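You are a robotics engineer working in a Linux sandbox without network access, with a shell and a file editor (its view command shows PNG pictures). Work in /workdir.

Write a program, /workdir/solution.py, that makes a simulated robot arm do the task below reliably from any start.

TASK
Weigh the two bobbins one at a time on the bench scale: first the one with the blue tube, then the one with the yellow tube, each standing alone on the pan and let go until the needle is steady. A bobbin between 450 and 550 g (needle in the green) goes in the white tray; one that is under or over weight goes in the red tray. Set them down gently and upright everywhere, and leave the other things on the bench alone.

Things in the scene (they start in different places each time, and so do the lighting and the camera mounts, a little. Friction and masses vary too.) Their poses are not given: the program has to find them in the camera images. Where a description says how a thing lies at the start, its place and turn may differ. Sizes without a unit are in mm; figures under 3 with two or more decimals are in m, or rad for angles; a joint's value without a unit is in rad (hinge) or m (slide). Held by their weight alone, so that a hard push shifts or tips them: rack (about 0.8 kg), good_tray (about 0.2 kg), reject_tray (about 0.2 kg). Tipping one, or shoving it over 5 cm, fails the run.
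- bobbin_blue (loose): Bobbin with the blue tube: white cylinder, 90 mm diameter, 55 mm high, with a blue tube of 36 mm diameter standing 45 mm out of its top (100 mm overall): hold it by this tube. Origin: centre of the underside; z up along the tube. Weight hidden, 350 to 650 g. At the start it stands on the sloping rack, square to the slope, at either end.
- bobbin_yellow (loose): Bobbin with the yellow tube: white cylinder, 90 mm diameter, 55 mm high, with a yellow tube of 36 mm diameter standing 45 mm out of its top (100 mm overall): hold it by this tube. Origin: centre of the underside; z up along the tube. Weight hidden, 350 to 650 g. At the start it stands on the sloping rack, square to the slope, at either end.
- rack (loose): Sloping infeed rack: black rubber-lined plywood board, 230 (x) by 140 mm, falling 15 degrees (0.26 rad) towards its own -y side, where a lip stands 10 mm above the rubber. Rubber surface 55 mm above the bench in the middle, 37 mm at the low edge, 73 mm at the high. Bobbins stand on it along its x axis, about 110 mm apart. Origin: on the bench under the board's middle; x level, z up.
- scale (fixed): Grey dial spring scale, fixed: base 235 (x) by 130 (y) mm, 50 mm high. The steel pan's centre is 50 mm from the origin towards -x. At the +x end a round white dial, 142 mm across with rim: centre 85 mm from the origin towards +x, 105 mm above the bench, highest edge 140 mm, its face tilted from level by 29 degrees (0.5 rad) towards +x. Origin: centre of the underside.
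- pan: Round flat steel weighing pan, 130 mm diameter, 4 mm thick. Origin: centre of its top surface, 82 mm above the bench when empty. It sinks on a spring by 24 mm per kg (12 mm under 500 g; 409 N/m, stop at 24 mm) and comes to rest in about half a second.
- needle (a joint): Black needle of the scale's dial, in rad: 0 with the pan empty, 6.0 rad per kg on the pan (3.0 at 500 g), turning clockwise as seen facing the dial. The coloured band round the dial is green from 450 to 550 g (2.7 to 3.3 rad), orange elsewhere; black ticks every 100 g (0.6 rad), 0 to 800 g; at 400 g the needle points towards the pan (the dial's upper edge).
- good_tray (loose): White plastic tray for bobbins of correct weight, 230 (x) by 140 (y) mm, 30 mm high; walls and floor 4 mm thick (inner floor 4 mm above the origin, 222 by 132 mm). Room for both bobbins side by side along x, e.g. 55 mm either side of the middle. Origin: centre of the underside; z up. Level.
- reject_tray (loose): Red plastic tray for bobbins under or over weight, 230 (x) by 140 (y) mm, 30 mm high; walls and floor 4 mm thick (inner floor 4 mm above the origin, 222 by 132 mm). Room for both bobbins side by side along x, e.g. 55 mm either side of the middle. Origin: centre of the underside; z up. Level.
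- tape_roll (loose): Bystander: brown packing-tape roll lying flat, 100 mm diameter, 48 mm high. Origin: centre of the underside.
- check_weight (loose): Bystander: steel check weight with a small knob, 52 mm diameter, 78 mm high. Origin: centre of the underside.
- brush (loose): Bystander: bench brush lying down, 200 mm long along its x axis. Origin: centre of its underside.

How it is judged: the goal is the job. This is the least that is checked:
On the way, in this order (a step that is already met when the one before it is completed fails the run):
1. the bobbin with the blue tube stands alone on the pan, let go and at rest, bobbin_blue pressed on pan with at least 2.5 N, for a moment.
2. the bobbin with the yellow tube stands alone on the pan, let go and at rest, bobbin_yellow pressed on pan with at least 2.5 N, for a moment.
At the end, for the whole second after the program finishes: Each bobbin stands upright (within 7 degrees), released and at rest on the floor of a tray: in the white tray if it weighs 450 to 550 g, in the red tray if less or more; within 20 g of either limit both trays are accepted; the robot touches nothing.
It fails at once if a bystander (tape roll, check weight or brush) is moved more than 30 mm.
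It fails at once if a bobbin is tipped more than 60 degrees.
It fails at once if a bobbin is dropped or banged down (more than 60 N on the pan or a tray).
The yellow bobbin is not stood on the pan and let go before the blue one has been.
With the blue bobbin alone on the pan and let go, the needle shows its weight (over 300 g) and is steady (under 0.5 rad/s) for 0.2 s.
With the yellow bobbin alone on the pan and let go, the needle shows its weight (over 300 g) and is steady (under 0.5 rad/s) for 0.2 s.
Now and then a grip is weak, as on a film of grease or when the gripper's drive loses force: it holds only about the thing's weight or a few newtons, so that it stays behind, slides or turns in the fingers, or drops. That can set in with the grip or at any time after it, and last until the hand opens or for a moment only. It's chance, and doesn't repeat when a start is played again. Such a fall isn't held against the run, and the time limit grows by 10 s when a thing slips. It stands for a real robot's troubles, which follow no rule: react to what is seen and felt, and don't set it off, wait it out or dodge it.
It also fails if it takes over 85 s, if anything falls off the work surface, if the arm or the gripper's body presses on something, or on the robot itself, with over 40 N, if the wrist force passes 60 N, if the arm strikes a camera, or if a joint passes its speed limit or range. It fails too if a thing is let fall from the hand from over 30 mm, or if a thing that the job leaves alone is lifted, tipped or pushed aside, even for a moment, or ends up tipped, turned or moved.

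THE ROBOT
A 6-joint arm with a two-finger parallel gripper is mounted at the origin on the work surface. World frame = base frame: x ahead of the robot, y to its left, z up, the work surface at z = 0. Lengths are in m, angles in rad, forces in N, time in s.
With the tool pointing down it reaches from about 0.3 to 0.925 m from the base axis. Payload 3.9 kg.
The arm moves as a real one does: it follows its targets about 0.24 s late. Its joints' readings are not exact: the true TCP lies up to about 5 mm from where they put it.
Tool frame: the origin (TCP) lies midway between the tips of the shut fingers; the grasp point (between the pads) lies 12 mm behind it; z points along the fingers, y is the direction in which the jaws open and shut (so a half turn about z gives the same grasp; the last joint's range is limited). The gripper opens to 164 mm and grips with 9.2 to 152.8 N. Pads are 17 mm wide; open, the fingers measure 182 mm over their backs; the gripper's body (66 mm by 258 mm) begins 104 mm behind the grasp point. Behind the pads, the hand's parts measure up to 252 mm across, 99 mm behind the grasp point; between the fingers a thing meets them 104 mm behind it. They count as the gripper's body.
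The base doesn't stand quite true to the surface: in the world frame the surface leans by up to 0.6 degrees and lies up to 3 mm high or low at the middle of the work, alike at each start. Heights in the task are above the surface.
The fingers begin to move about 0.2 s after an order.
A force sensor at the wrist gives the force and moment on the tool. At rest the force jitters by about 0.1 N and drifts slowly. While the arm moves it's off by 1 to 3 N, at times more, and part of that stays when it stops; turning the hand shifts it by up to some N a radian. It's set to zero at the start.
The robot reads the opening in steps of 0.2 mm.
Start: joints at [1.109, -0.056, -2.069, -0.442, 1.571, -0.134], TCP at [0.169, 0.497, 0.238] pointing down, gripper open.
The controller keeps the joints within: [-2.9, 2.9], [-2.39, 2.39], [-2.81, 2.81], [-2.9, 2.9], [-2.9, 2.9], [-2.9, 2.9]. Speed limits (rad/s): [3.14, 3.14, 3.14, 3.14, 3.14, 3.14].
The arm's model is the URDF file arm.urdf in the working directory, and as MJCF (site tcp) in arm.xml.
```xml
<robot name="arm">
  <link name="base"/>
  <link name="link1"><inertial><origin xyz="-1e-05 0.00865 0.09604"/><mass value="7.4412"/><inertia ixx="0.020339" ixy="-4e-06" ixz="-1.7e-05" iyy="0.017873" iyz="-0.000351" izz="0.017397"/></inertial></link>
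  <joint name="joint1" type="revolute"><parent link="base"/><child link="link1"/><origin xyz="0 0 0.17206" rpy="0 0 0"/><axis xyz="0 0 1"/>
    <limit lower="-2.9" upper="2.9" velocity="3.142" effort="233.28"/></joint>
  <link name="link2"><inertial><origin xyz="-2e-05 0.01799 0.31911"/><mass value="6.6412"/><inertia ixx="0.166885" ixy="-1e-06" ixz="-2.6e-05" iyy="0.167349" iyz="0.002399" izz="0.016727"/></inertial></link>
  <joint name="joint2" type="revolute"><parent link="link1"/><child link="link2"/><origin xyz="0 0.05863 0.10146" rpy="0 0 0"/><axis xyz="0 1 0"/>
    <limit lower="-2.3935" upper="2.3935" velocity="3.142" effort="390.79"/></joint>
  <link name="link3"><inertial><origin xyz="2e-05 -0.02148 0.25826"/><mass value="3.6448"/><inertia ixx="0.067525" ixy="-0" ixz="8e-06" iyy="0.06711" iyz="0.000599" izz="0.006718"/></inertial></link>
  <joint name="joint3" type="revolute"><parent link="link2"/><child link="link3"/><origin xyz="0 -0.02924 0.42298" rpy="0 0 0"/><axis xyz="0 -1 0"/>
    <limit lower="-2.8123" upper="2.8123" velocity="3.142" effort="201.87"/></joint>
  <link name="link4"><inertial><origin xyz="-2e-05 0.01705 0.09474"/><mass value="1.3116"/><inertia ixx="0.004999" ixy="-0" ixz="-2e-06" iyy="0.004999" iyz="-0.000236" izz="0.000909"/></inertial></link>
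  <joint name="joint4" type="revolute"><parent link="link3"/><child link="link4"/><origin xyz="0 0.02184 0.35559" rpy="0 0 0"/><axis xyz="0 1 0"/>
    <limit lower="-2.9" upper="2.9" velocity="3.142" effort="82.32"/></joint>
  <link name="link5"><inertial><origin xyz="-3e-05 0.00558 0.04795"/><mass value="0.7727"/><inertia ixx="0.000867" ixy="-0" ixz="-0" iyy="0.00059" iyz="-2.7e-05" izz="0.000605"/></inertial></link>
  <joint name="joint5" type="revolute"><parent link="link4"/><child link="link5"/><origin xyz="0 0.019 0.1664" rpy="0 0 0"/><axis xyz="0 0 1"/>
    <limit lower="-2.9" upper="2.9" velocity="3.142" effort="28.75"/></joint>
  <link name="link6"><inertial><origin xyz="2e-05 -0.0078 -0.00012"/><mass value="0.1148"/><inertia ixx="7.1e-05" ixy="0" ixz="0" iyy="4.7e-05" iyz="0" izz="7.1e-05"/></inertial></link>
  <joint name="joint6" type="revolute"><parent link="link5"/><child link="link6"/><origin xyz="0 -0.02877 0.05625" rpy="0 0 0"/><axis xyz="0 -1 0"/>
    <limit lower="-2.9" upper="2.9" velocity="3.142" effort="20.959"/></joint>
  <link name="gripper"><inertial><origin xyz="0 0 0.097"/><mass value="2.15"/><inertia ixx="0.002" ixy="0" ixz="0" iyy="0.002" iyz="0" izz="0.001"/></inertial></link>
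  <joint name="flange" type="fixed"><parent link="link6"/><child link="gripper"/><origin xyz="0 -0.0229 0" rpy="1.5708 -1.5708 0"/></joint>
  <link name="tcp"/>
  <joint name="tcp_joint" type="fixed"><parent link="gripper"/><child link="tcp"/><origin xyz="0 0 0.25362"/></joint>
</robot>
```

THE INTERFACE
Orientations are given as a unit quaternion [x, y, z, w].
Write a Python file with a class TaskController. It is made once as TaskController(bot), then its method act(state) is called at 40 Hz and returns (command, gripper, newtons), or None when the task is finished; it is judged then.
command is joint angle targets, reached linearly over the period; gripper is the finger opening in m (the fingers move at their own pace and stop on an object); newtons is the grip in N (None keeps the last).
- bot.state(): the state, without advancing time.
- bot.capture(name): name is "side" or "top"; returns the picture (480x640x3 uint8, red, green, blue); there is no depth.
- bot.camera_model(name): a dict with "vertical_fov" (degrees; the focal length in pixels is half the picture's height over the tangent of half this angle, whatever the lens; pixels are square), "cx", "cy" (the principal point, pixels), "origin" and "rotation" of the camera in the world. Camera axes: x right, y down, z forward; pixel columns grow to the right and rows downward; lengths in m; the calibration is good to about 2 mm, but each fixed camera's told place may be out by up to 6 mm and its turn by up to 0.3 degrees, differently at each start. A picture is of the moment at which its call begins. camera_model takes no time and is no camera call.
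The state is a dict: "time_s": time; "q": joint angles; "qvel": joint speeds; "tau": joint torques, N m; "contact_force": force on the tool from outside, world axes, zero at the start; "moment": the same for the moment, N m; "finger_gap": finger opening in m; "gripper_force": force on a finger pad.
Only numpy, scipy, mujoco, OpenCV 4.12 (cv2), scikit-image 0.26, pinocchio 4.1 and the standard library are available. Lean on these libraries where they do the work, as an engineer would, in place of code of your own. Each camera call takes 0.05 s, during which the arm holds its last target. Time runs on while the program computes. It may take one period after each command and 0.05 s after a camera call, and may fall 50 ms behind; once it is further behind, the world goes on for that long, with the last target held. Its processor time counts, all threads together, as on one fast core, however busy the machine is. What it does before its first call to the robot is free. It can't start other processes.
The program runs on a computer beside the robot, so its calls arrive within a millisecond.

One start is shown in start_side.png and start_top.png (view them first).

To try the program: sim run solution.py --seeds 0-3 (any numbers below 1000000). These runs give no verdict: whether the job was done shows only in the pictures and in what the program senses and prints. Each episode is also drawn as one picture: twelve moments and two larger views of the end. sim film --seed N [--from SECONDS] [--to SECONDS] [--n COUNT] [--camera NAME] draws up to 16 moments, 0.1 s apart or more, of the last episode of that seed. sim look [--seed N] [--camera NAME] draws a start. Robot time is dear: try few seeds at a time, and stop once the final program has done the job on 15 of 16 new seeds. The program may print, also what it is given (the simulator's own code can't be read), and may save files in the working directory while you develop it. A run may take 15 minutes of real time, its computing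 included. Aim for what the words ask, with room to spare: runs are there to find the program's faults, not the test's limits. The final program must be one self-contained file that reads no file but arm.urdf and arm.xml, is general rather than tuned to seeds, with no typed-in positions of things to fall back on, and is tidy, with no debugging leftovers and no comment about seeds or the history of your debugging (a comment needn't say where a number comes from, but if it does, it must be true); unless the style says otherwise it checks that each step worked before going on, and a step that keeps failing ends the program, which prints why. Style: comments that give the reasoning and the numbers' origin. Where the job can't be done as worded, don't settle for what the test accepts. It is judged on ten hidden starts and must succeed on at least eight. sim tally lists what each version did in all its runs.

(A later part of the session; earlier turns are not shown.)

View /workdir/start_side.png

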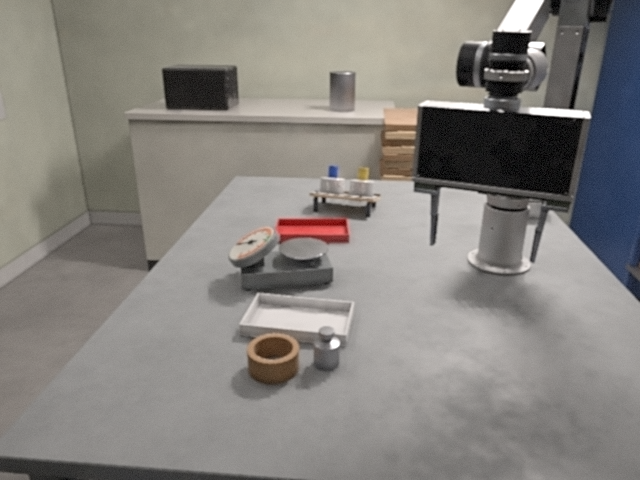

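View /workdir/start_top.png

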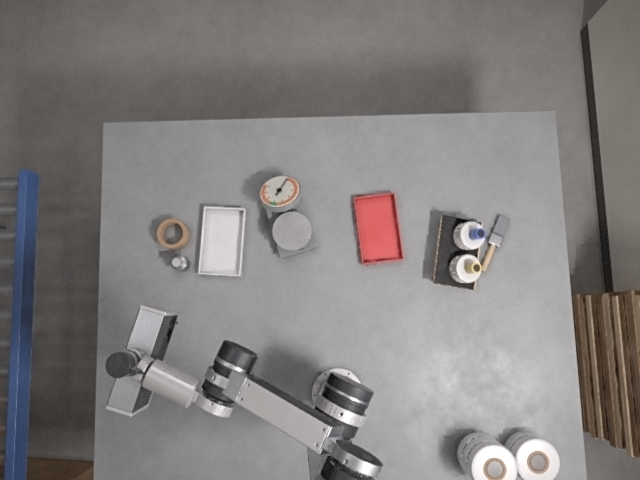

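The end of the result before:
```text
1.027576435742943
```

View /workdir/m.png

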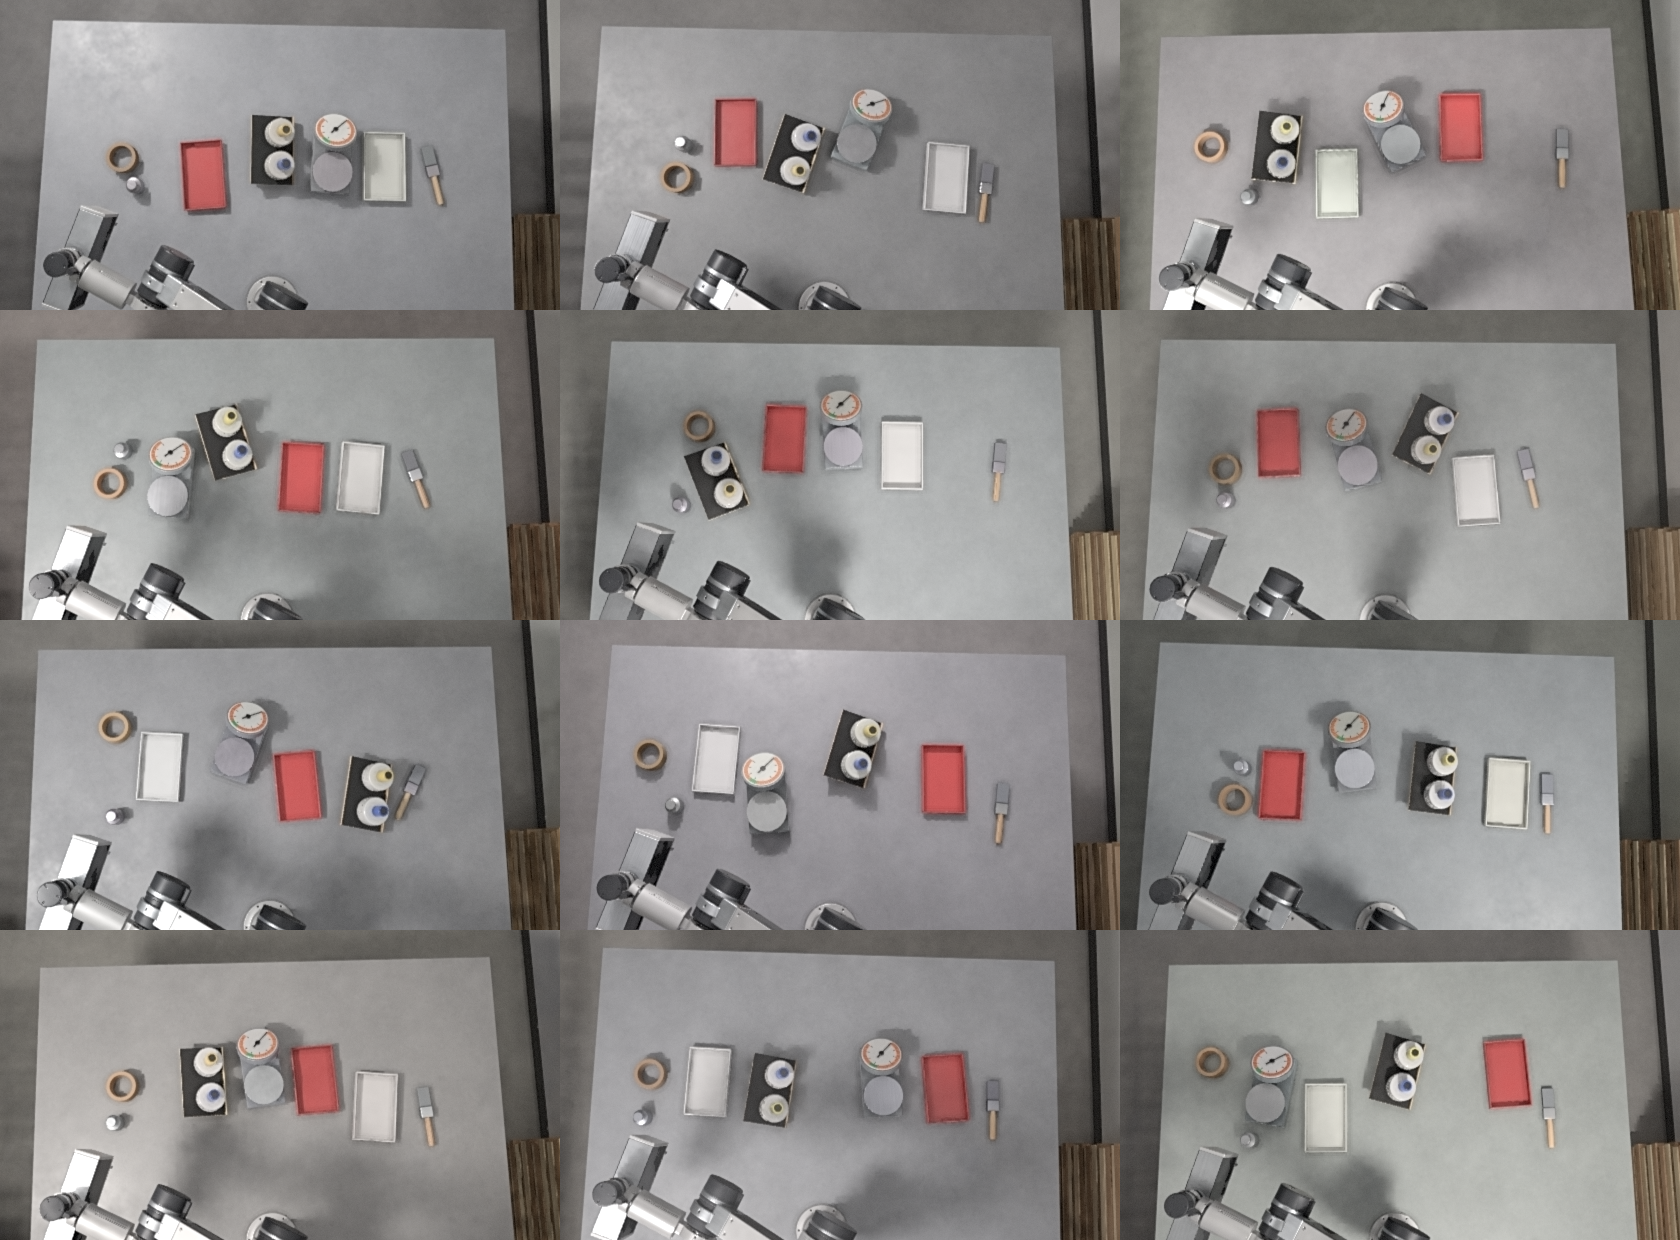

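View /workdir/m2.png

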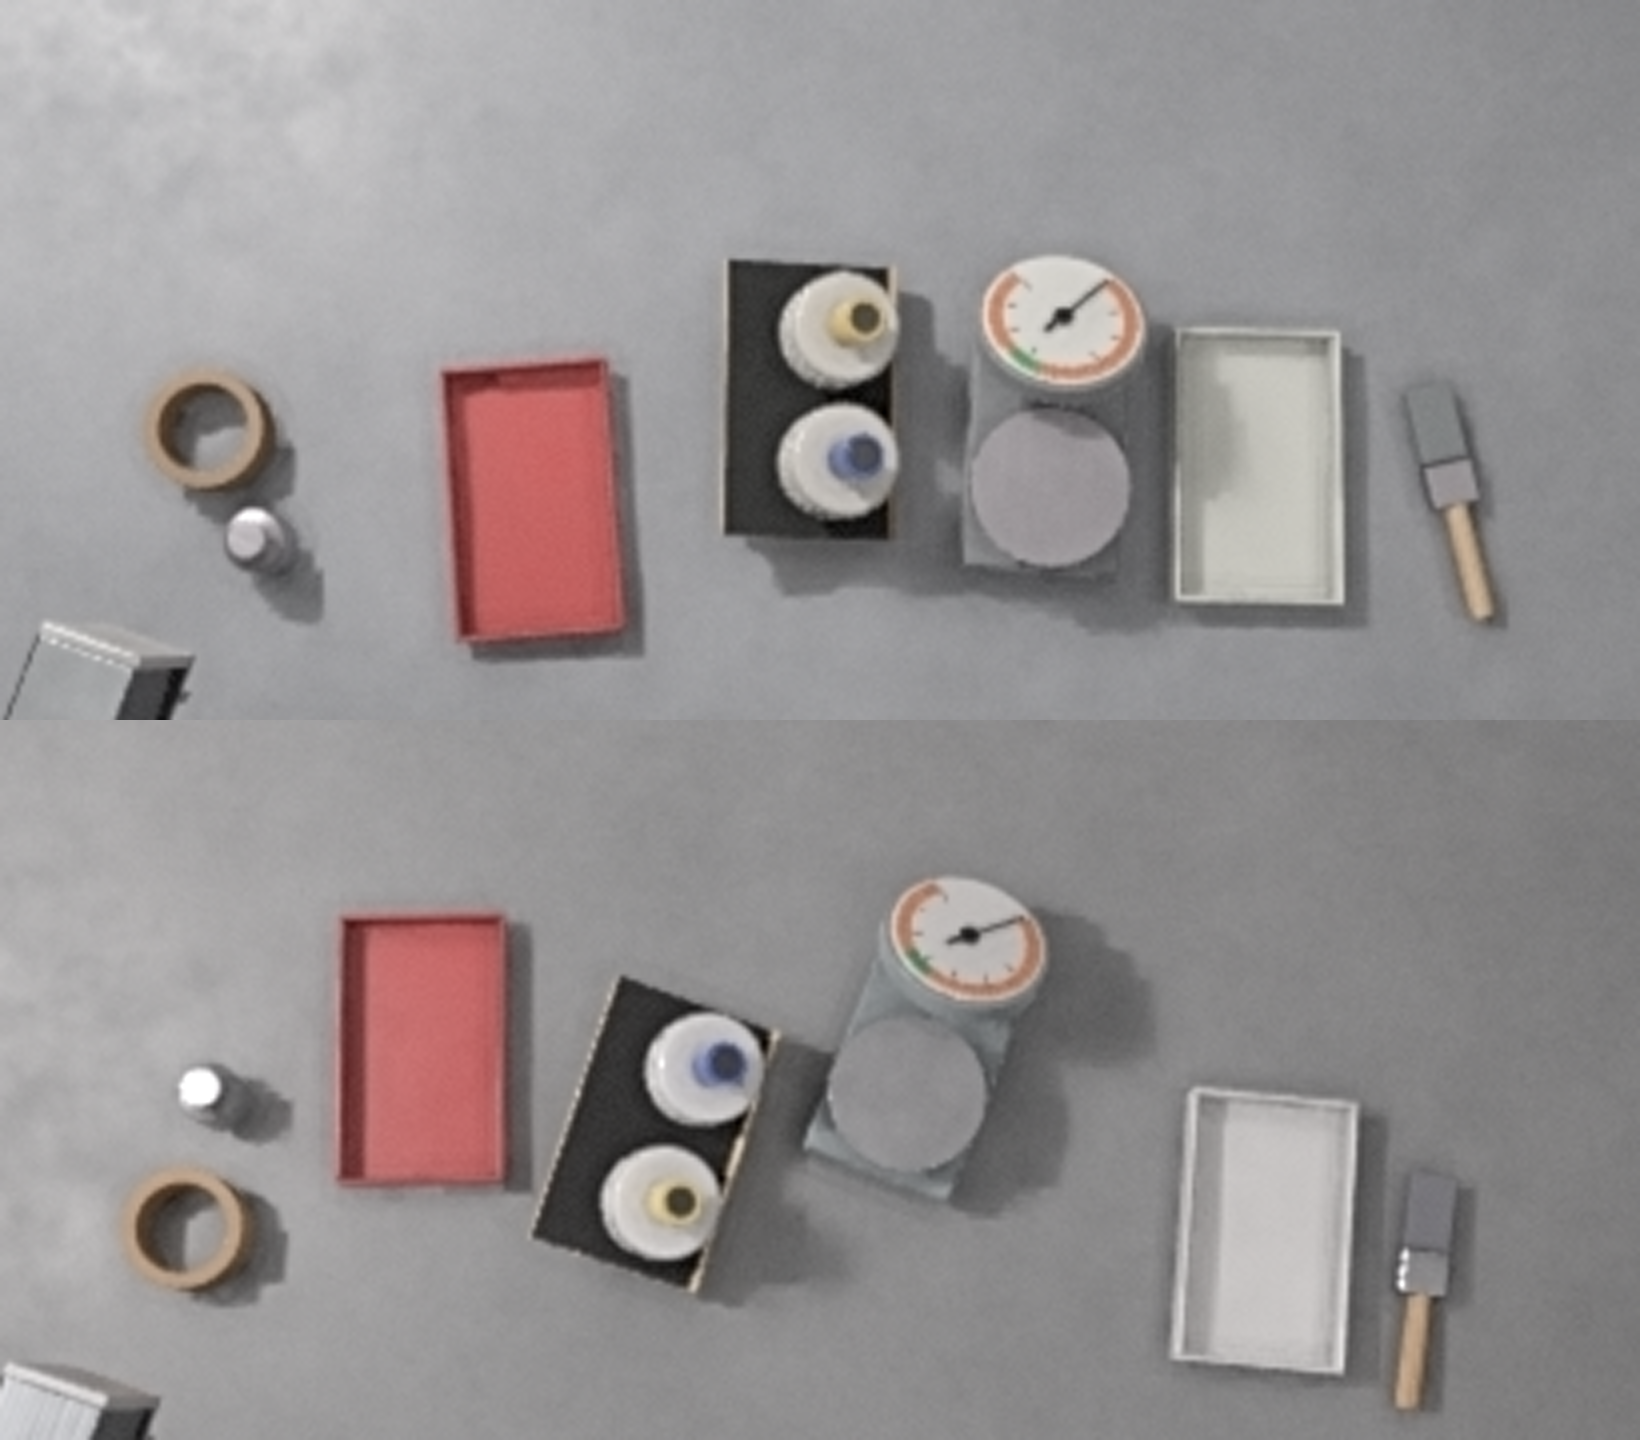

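```bash
cd /workdir; cat > probe2.py <<'E'
import numpy as np, pickle, mujoco, hashlib
from scipy.spatial.transform import Rotation as Rot
class TaskController:
    def __init__(s,bot):
        s.m=mujoco.MjModel.from_xml_path('arm.xml'); s.d=mujoco.MjData(s.m); s.bot=bot
        s.q=np.array(bot.state()['q']); s.g=s.run(); s.log=[]; s.shots=[]; s.open=.164
    def fk(s,q):
        s.d.qpos[:]=q; mujoco.mj_kinematics(s.m,s.d); mujoco.mj_comPos(s.m,s.d)
        return s.d.site_xpos[0].copy(), s.d.site_xmat[0].reshape(3,3).copy()
    def ik(s,p,R,q):
        J=np.zeros((6,6))
        for _ in range(50):
            a,B=s.fk(q); e=np.r_[p-a,Rot.from_matrix(R@B.T).as_rotvec()]
            if np.abs(e).max()<1e-6: break
            mujoco.mj_jacSite(s.m,s.d,J[:3],J[3:],0); q=q+np.clip(np.linalg.solve(J,e),-.3,.3)
        return q
    def shot(s):
        s.shots.append(dict(q=s.st['q'],gap=s.st['finger_gap'],**{n:s.bot.capture(n) for n in('top','side')}))
    def run(s):
        s.shot(); print(s.fk(s.q))
        R0=s.fk(s.q)[1]; D=np.diag([-1.,1,-1]) if R0[1,1]<0 and 0 else None
        D=np.diag([1.,-1,-1]) if R0[1,1]<0 else np.diag([-1.,1,-1])
        for p,tilt,op in [((.42,.3,.2),0,0),((.45,.3,.2),-.7,0),((.45,0,.2),-.7,0.0),((.45,-.3,.2),-.7,0.0),((.55,-.3,.2),0,.08),((.55,0,.2),0,.08)]:
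            s.open=op
            q1=s.ik(np.array(p),Rot.from_euler('y',tilt).as_matrix()@D,s.q); q0=s.q; print(q1.round(2))
            for t in np.linspace(0,1,61)[1:]:
                s.q=q0+(q1-q0)*t**3*(10-15*t+6*t*t); yield
            for _ in range(28): yield
            s.shot()
        pickle.dump(dict(log=s.log,shots=s.shots,cam={n:s.bot.camera_model(n) for n in('top','side')}),open('data/h_%s.pkl'%hashlib.md5(s.shots[0]['top'].tobytes()).hexdigest()[:6],'wb'))
    def act(s,st):
        s.st=st
        try: next(s.g)
        except StopIteration: return None
        s.log.append((st,s.q.copy(),s.open))
        return s.q,s.open,20
E
sim run probe2.py --seeds 1; mv data/h_*.pkl data/hand1.pkl; python -c "
import cv2,numpy as np,pickle
D=pickle.load(open('data/hand1.pkl','rb'))
cv2.imwrite('m.png',np.vstack([np.hstack([s[c][:,:,::-1] for s in D['shots'][i:i+3]]) for c in('top','side') for i in (1,4)]))
import matplotlib; 
"
```

View /workdir/m.png

```text
seed 1: stopped at 5.91 s: the arm or the gripper's body pressed on something with over 40 N (5.91 s)
  peaks (forces smoothed over 0.04 s; joint_speed as a share of its limit): {'wrist_N': 15.99, 'joint_speed': 0.54}
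  printed:
    (array([0.16885271, 0.49667208, 0.2380164 ]), array([[ 3.21960132e-01,  9.46753085e-01, -5.19814144e-04],
           [ 9.46752549e-01, -3.21960510e-01, -1.02039192e-03],
           [-1.13341882e-03, -1.63609848e-04, -9.99999344e-01]]))
    [ 0.48 -0.03 -2.16 -0.57  1.57  0.48]
    [ 0.69  0.39 -2.64 -2.03  1.15  0.56]
    [-0.28  0.93 -3.07 -3.11  1.75 -0.22]
seed 1 drawn, picture: /workdir/pics/film_13_1.png
1 run
mv: cannot stat 'data/h_*.pkl': No such file or directory
Traceback (most recent call last):
  File "<string>", line 3, in <module>
    D=pickle.load(open('data/hand1.pkl','rb'))
                  ~~~~^^^^^^^^^^^^^^^^^^^^^^^
FileNotFoundError: [Errno 2] No such file or directory: 'data/hand1.pkl'
```

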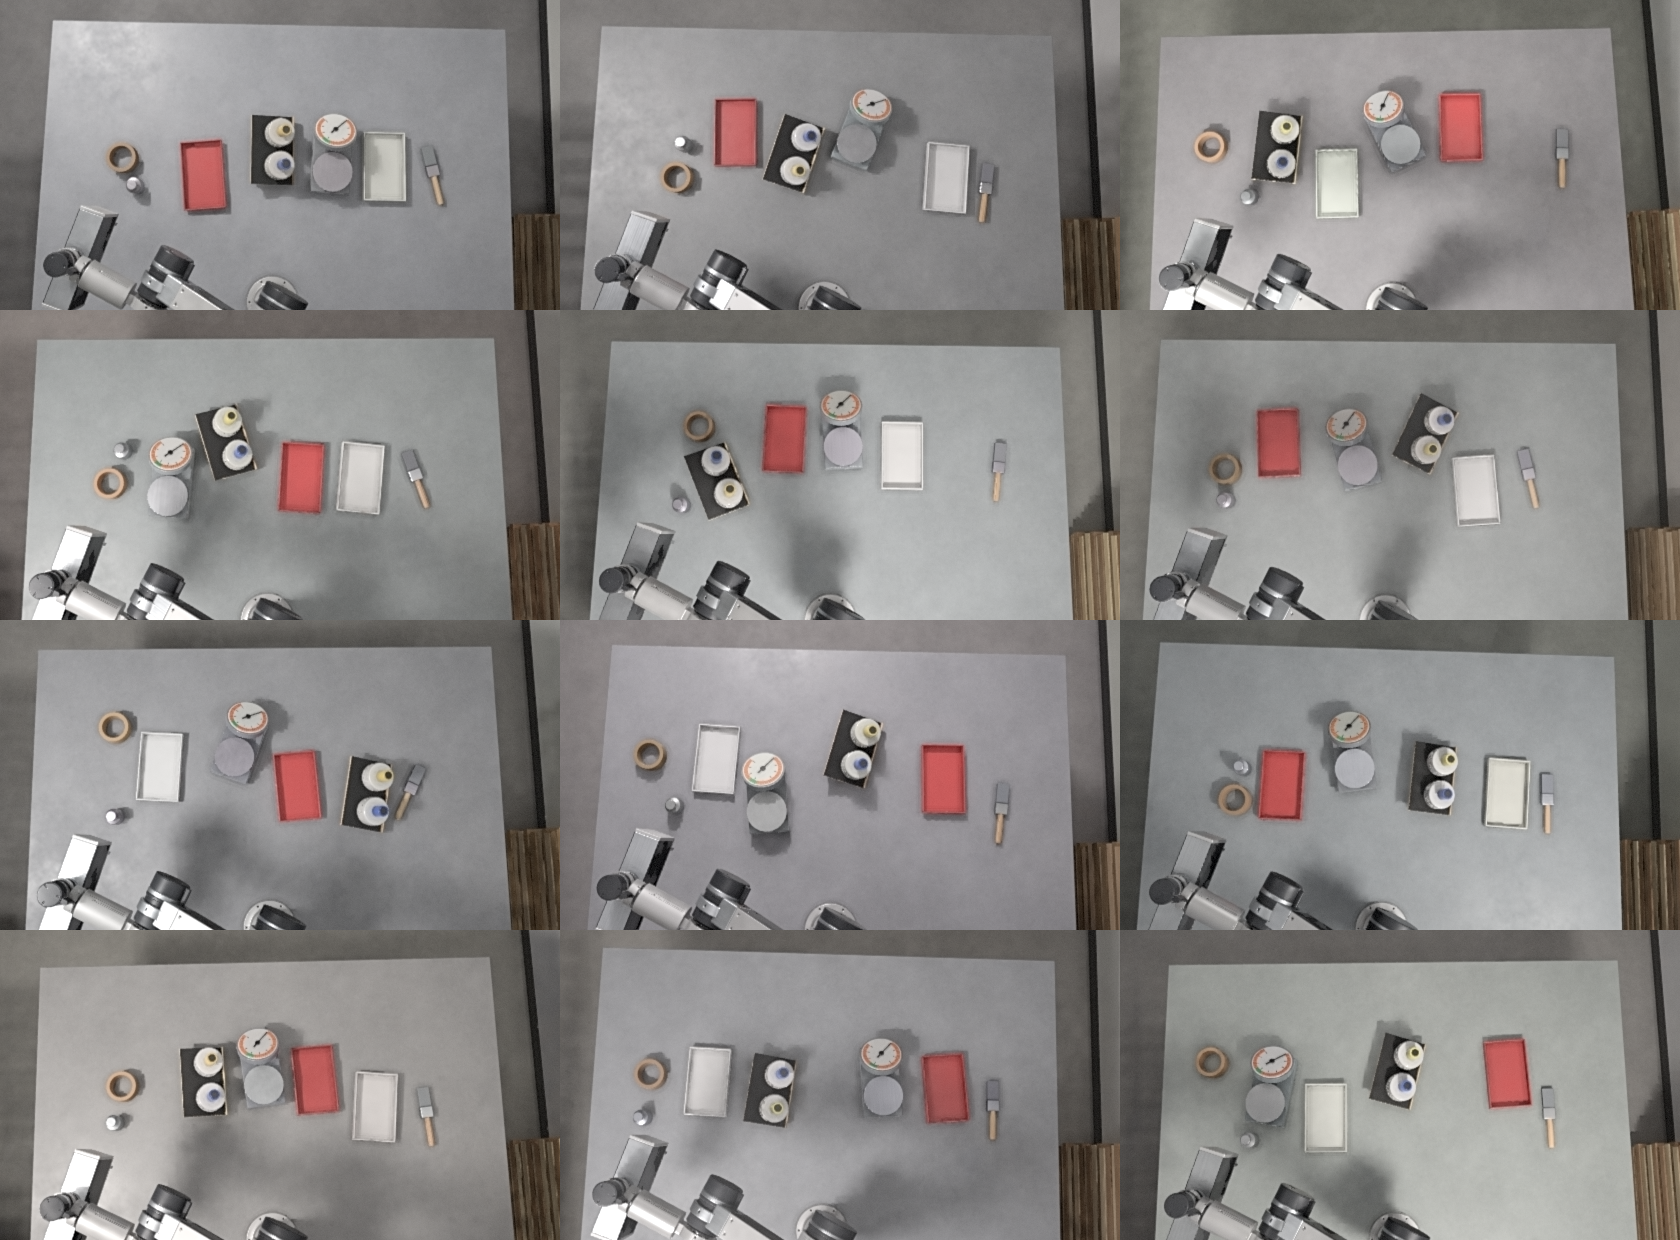

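```bash
cd /workdir; sed -i 's/for p,tilt,op in .*/for p,tilt,op in [((.42,.3,.2),0,0),((.62,.3,.22),-.6,0.08),((.62,0,.22),-.6,0.0),((.62,-.3,.22),-.6,0.0),((.55,-.3,.2),0,.08),((.55,0,.2),0,.08)]:/; s/print(q1.round(2))/print(q1.round(2)); assert abs(q1[2])<2.55 and abs(q1[3])<2.2/' probe2.py
sim run probe2.py --seeds 1; mv data/h_*.pkl data/hand1.pkl; python -c "
import cv2,numpy as np,pickle
D=pickle.load(open('data/hand1.pkl','rb'))
cv2.imwrite('m.png',np.vstack([np.hstack([s[c][:,:,::-1] for s in D['shots'][i:i+3]]) for c in('top','side') for i in (1,4)]))
import matplotlib; 
"
```

View /workdir/m.png

```text
seed 1: ran (15.25 s, 0.05 s of it while the program computed)
  peaks (forces smoothed over 0.04 s; joint_speed as a share of its limit): {'wrist_N': 1.63, 'joint_speed': 0.38}
  printed:
    (array([0.16885271, 0.49667208, 0.2380164 ]), array([[ 3.21960132e-01,  9.46753085e-01, -5.19814144e-04],
           [ 9.46752549e-01, -3.21960510e-01, -1.02039192e-03],
           [-1.13341882e-03, -1.63609848e-04, -9.99999344e-01]]))
    [ 0.48 -0.03 -2.16 -0.57  1.57  0.48]
    [ 0.46  0.4  -2.21 -1.59  1.32  0.39]
    [-0.16  0.3  -2.46 -1.78  1.66 -0.13]
    [-0.72  0.35 -2.22 -1.48  1.95 -0.63]
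    [-0.61  0.22 -1.88 -0.53  1.57 -0.61]
    [-0.13  0.05 -2.08 -0.57  1.57 -0.13]
seed 1 drawn, picture: /workdir/pics/film_14_1.png
1 run
Traceback (most recent call last):
  File "<string>", line 5, in <module>
    import matplotlib;
    ^^^^^^^^^^^^^^^^^
ModuleNotFoundError: No module named 'matplotlib'
```

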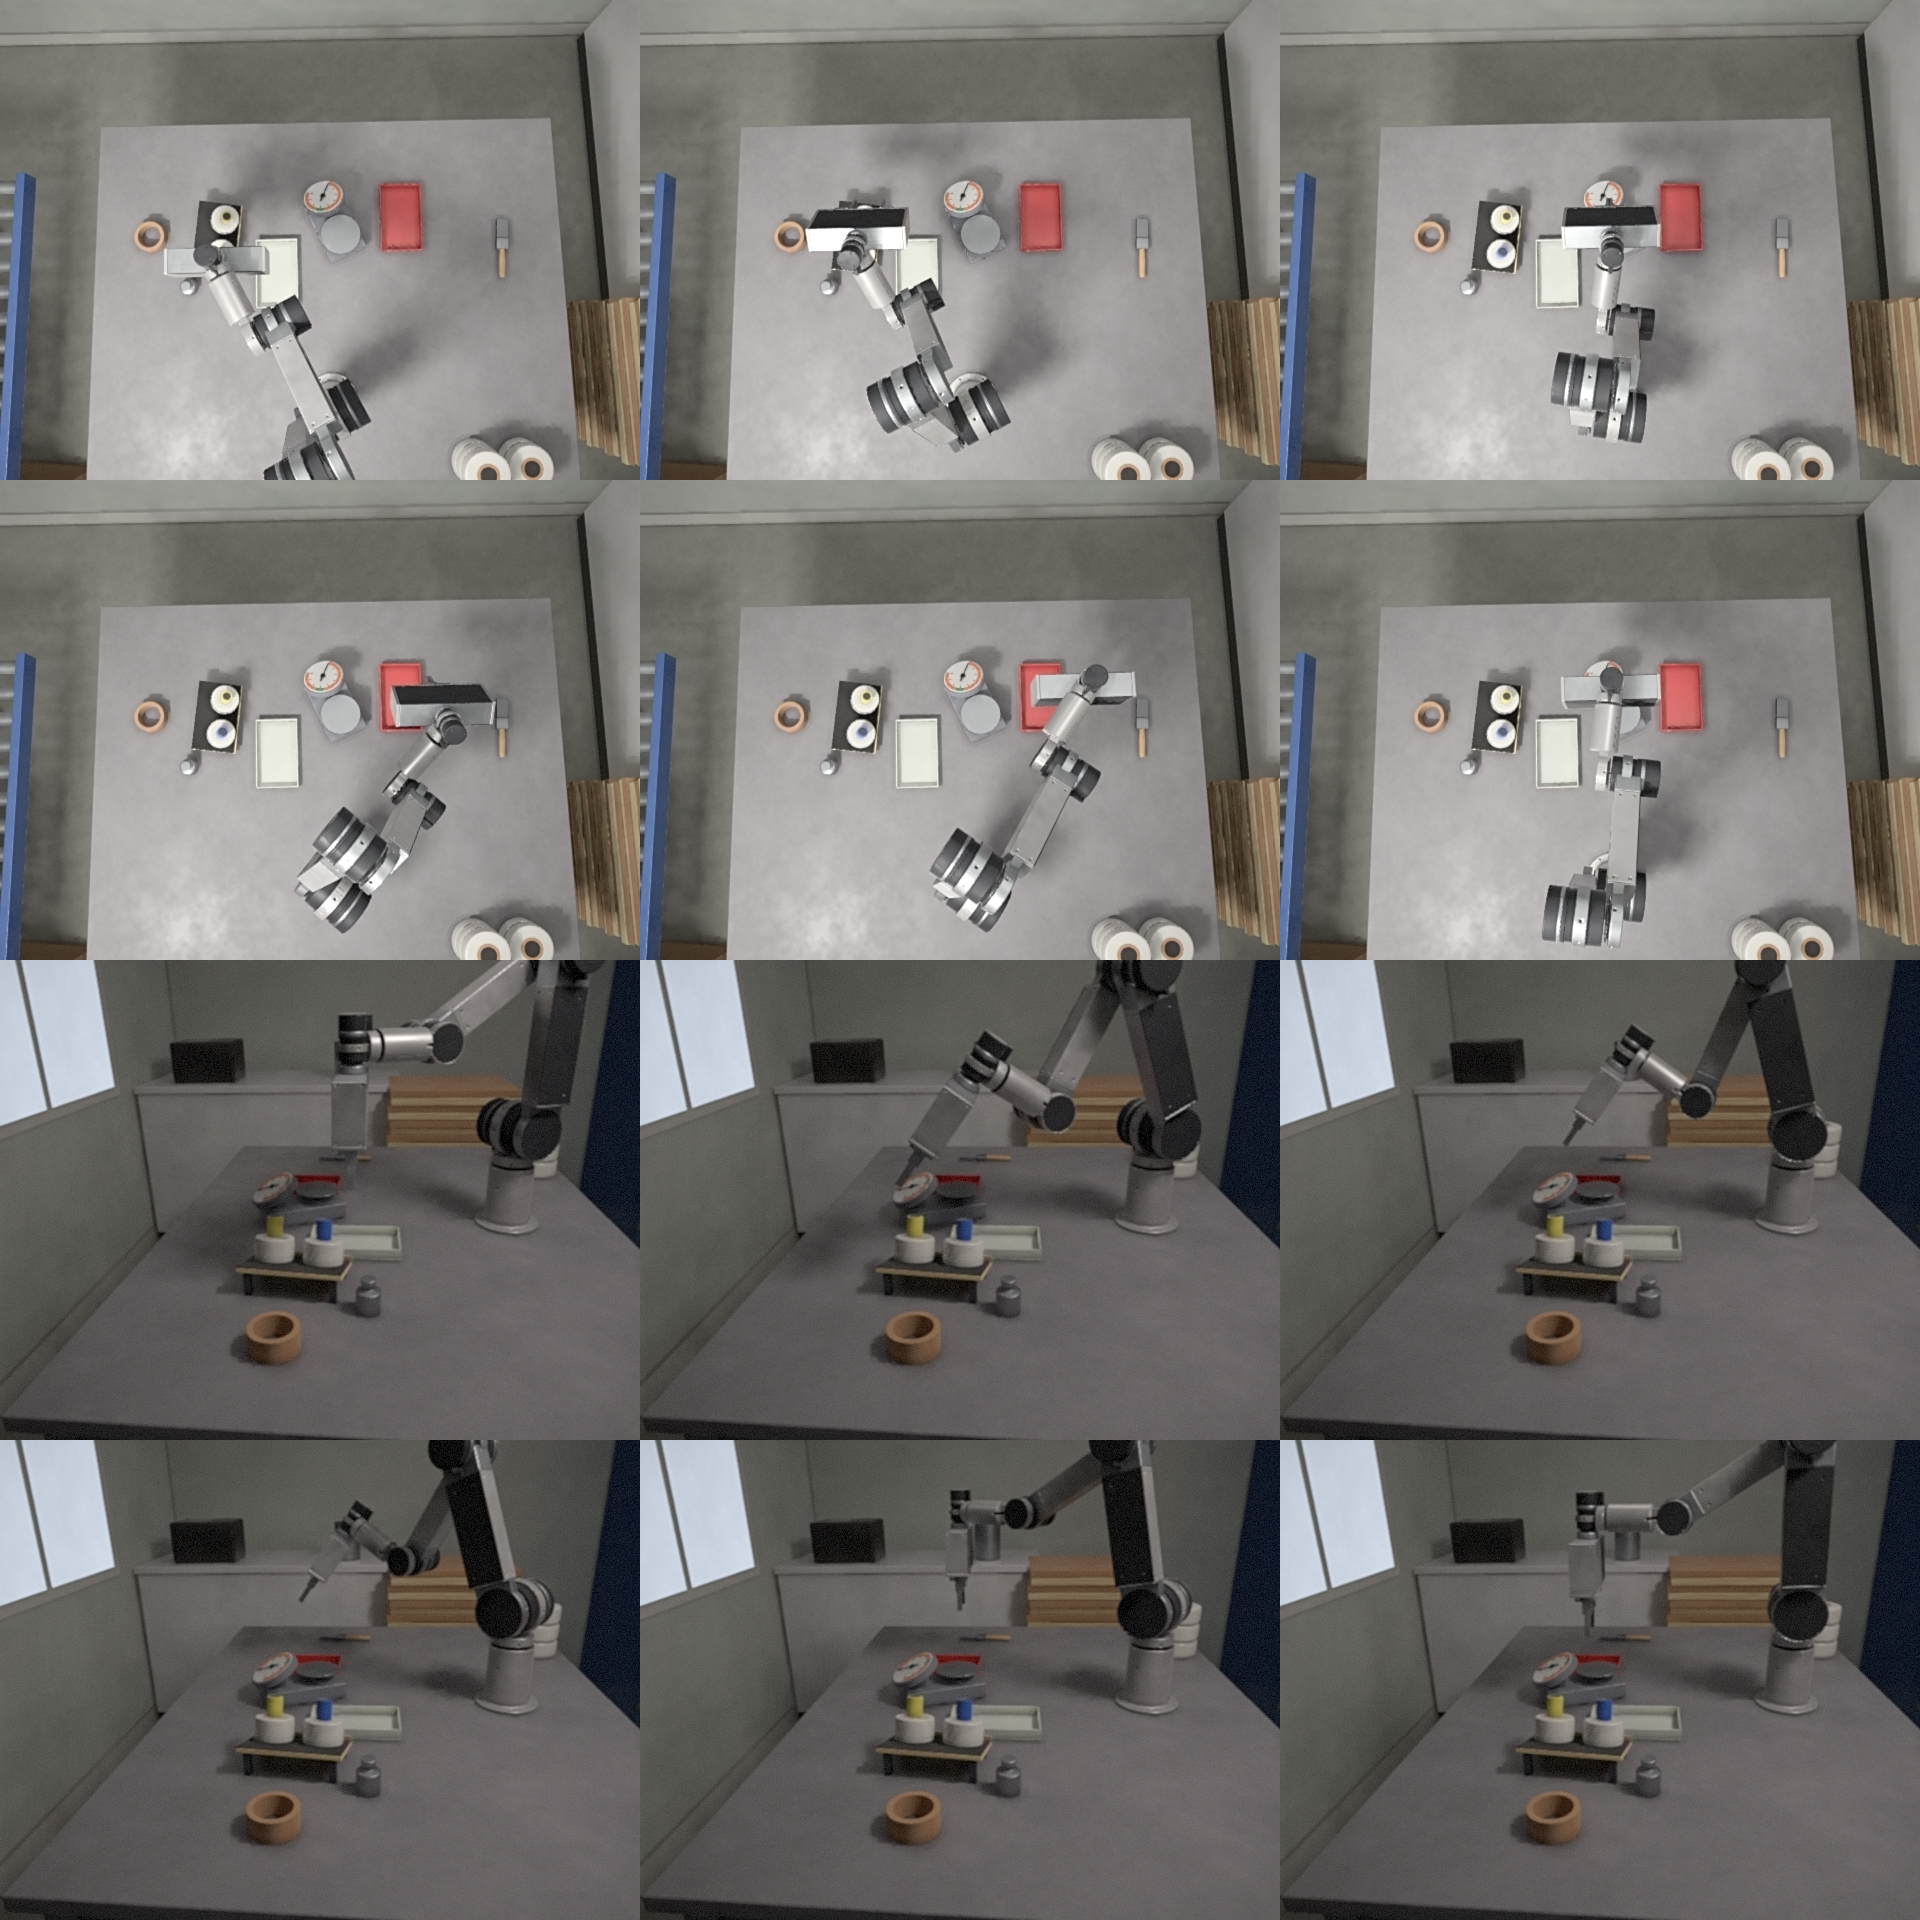

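```bash
cd /workdir; cat > t1.py <<'E'
import cv2,numpy as np,pickle,mujoco
from scipy.spatial.transform import Rotation as Rot
D=pickle.load(open('data/hand1.pkl','rb'))
m=mujoco.MjModel.from_xml_path('arm.xml'); d=mujoco.MjData(m)
def fk(q):
    d.qpos[:]=q; mujoco.mj_kinematics(m,d); return d.site_xpos[0].copy(), d.site_xmat[0].reshape(3,3).copy()
def proj(c,P):
    X=(P-c['origin'])@Rot.from_quat(c['rotation']).as_matrix(); f=240/np.tan(np.radians(c['vertical_fov'])/2)
    return X[...,:2]/X[...,2:]*f+[c['cx'],c['cy']]
T=[]
for cam in('top','side'):
  for i in (0,1,2,3,5,6):
    s=D['shots'][i]; p,R=fk(s['q']); c=D['cam'][cam]
    B=np.array([[x,y,z] for x in(-.033,.033) for y in(-.129,.129) for z in(-.116,-.24)]+[[0,0,0],[0,0,-.2536],[0,0,-.32]])
    u=proj(c,p+B@R.T); o=proj(c,p+R@[0,0,-.19]).astype(int)-[65,65] 
    k=4 if cam=='top' else 4
    im=cv2.warpAffine(s[cam][:,:,::-1],np.array([[k,0,-o[0]*k],[0,k,-o[1]*k]],float),(130*k,130*k),flags=cv2.INTER_CUBIC)
    if cam=='side': im=cv2.convertScaleAbs(im,alpha=1.8)
    for a in u: cv2.circle(im,tuple(((a-o)*k).round().astype(int)),2,(0,0,255),-1)
    T.append(im)
cv2.imwrite('m.png',np.vstack([np.hstack(T[i:i+3]) for i in(0,3,6,9)]))
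for st,q,o in D['log'][:190:3]:
    print('%.3f'%st['time_s'],(fk(q)[0]*1e3).round(1),(fk(st['q'])[0]*1e3).round(1),st['contact_force'].round(2),o,round(st['finger_gap'],4),round(st['gripper_force'],1))
E
python t1.py
```

View /workdir/m.png

```text
0.000 [168.9 496.7 238. ] [168.9 496.7 238. ] [0. 0. 0.] 0 0.1641 0.0
0.175 [169.7 496.4 237.9] [168.9 496.7 238. ] [ 0.03 -0.03 -0.15] 0 0.1641 0.0
0.250 [172.9 495.2 237.5] [168.9 496.7 238. ] [-0.01  0.05 -0.24] 0 0.1641 0.0
0.325 [179.7 492.6 236.6] [169.2 496.5 238. ] [-0.54  0.33  0.14] 0 0.163 0.0
0.400 [190.7 488.2 235.2] [171.1 495.9 238. ] [-0.73  0.41  0.39] 0 0.1549 0.0
0.475 [205.8 481.7 233.3] [175.1 494.4 237.7] [-1.13  0.95  0.34] 0 0.1443 0.0
0.550 [224.6 472.7 230.8] [182.2 491.8 237. ] [-1.3   1.47  0.93] 0 0.1333 0.0
0.625 [246.4 461.1 227.9] [192.7 487.5 235.6] [-1.87  1.39 -0.11] 0 0.1221 0.0
0.700 [270.2 446.9 224.6] [206.6 481.4 233.7] [-1.42  0.75 -0.79] 0 0.111 0.0
0.775 [294.7 430.3 221.1] [223.8 473.2 231.5] [-1.67  1.22 -1.28] 0 0.0998 0.0
0.850 [318.7 411.7 217.5] [243.7 462.7 228.8] [-2.23  0.29 -0.34] 0 0.0887 0.0
0.925 [341.3 392.1 214. ] [265.6 449.9 225.8] [-2.31  0.55 -0.78] 0 0.0773 0.0
1.000 [361.6 372.4 210.7] [288.4 434.8 222.6] [-1.29 -0.14  1.06] 0 0.0662 0.0
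1.075 [378.9 353.6 207.8] [311.2 417.9 219.2] [-2.29  0.55  0.5 ] 0 0.055 0.0
1.150 [393.1 336.8 205.2] [332.8 399.9 215.9] [-2.41 -0.94 -1.42] 0 0.0439 0.0
1.225 [403.9 322.8 203.2] [352.6 381.5 212.7] [-2.04 -0.51 -0.03] 0 0.0327 0.0
1.300 [411.7 312.2 201.7] [370.  363.7 209.8] [-1.8  -0.96  1.1 ] 0 0.0216 0.0
1.375 [416.6 305.1 200.7] [384.5 347.3 207.3] [-0.93 -0.46  0.27] 0 0.0104 0.0
1.450 [419.1 301.4 200.2] [396.  333.2 205.2] [-0.73 -0.58 -0.66] 0 0.0023 0.0
1.525 [419.9 300.1 200. ] [404.7 321.8 203.5] [-1.94 -1.32  0.09] 0 0.0005 0.0
1.600 [420. 300. 200.] [410.7 313.5 202.3] [-2.78 -0.35 -0.89] 0 0.0005 0.0
1.675 [420. 300. 200.] [414.6 308.  201.4] [-3.24 -0.59 -0.19] 0 0.0005 0.0
1.750 [420. 300. 200.] [416.9 304.6 200.9] [-3.1  -0.43 -0.26] 0 0.0005 0.0
1.825 [420. 300. 200.] [418.2 302.7 200.5] [-3.14 -0.04  0.17] 0 0.0005 0.0
1.900 [420. 300. 200.] [419.  301.6 200.3] [-2.96 -0.11  0.14] 0 0.0005 0.0
1.975 [420. 300. 200.] [419.4 301.  200.2] [-3.24 -0.04  0.03] 0 0.0005 0.0
2.050 [420. 300. 200.] [419.6 300.6 200.1] [-3.22  0.23  0.15] 0 0.0005 0.0
2.125 [420. 300. 200.] [419.8 300.4 200.1] [-3.26  0.03 -0.01] 0 0.0005 0.0
2.200 [420. 300. 200.] [419.8 300.2 200. ] [-3.27  0.02 -0.13] 0 0.0005 0.0
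2.275 [420. 300. 200.] [419.9 300.2 200. ] [-3.21  0.07  0.  ] 0 0.0005 0.0
2.450 [420.3 300.  200. ] [420.  300.1 200. ] [-3.36  0.15 -0.04] 0.08 0.0005 0.0
2.525 [422.3 300.4 199.9] [420. 300. 200.] [-3.34  0.11 -0.12] 0.08 0.0005 0.0
2.600 [427.2 301.1 199.6] [420.3 300.2 200. ] [-3.65  0.05 -0.18] 0.08 0.0005 0.0
2.675 [435.5 302.3 199.2] [421.4 300.4 199.9] [-3.66 -0.05  0.17] 0.08 0.0065 0.0
2.750 [447.5 303.9 198.8] [424.3 300.8 199.8] [-3.92 -0.24  0.43] 0.08 0.0166 0.0
2.825 [462.7 305.8 198.5] [429.6 301.6 199.6] [-4.12 -0.23  0.29] 0.08 0.0276 0.0
2.900 [480.5 307.6 198.5] [437.6 302.7 199.2] [-4.54  0.12 -0.07] 0.08 0.0388 0.0
2.975 [499.9 309.2 198.9] [448.7 304.2 198.9] [-5.02 -0.07 -0.34] 0.08 0.0499 0.0
3.050 [519.9 310.4 200. ] [462.6 305.9 198.6] [-4.26 -0.93 -0.79] 0.08 0.0611 0.0
3.125 [539.5 310.8 201.7] [478.8 307.6 198.6] [-3.92 -0.45  0.31] 0.08 0.0722 0.0
3.200 [557.7 310.5 204. ] [496.7 309.2 199. ] [-2.83  0.15 -1.34] 0.08 0.0784 0.0
3.275 [573.9 309.5 206.7] [515.3 310.3 199.8] [-2.98  0.49 -1.16] 0.08 0.0796 0.0
3.350 [587.5 307.9 209.6] [533.8 310.9 201.2] [-4.4  -0.63 -0.96] 0.08 0.08 0.0
3.425 [598.6 306.  212.5] [551.2 310.8 203.1] [-2.37  0.53 -0.51] 0.08 0.08 0.0
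3.500 [606.9 304.1 215.1] [567.1 310.1 205.4] [-3.95  0.29 -1.15] 0.08 0.08 0.0
3.575 [612.9 302.4 217.2] [580.8 308.8 208. ] [-3.75 -0.01 -1.63] 0.08 0.08 0.0
3.650 [616.8 301.1 218.7] [592.1 307.2 210.5] [-3.57  0.1  -2.02] 0.08 0.08 0.0
3.725 [619.  300.4 219.6] [601.1 305.5 213. ] [-3.19  0.31 -1.77] 0.08 0.08 0.0
3.800 [619.9 300.1 219.9] [607.8 303.9 215. ] [-3.34 -0.15 -1.23] 0.08 0.08 0.0
3.875 [620. 300. 220.] [612.5 302.6 216.7] [-4.16  0.17 -1.73] 0.08 0.08 0.0
3.950 [620. 300. 220.] [615.6 301.6 217.8] [-4.5  -0.27 -2.05] 0.08 0.08 0.0
4.025 [620. 300. 220.] [617.5 301.  218.7] [-4.76 -0.04 -1.5 ] 0.08 0.08 0.0
4.100 [620. 300. 220.] [618.6 300.6 219.2] [-4.42  0.07 -1.63] 0.08 0.08 0.0
4.175 [620. 300. 220.] [619.2 300.4 219.6] [-4.18 -0.   -1.35] 0.08 0.08 0.0
4.250 [620. 300. 220.] [619.5 300.2 219.8] [-4.3  -0.16 -1.51] 0.08 0.08 0.0
4.325 [620. 300. 220.] [619.7 300.1 220. ] [-4.31  0.04 -1.44] 0.08 0.08 0.0
4.400 [620. 300. 220.] [619.9 300.1 220. ] [-4.41  0.02 -1.29] 0.08 0.08 0.0
4.475 [620. 300. 220.] [619.9 300.1 220. ] [-4.39  0.03 -1.39] 0.08 0.08 0.0
4.550 [620. 300. 220.] [620. 300. 220.] [-4.4   0.08 -1.44] 0.08 0.08 0.0
4.725 [620.  299.9 220. ] [620. 300. 220.] [-4.36  0.   -1.46] 0.0 0.08 0.0
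4.800 [620.4 298.4 219.9] [620. 300. 220.] [-4.29  0.28 -1.4 ] 0.0 0.08 0.0
4.875 [621.5 293.8 219.7] [620.1 299.8 220. ] [-4.39  0.42 -1.25] 0.0 0.08 0.0
4.950 [623.6 285.3 219.3] [620.4 298.6 219.8] [-4.6   0.21 -1.26] 0.0 0.0768 0.0
5.025 [626.5 272.2 218.7] [620.9 296.1 219.2] [-4.57  0.93 -1.4 ] 0.0 0.0674 0.0
```

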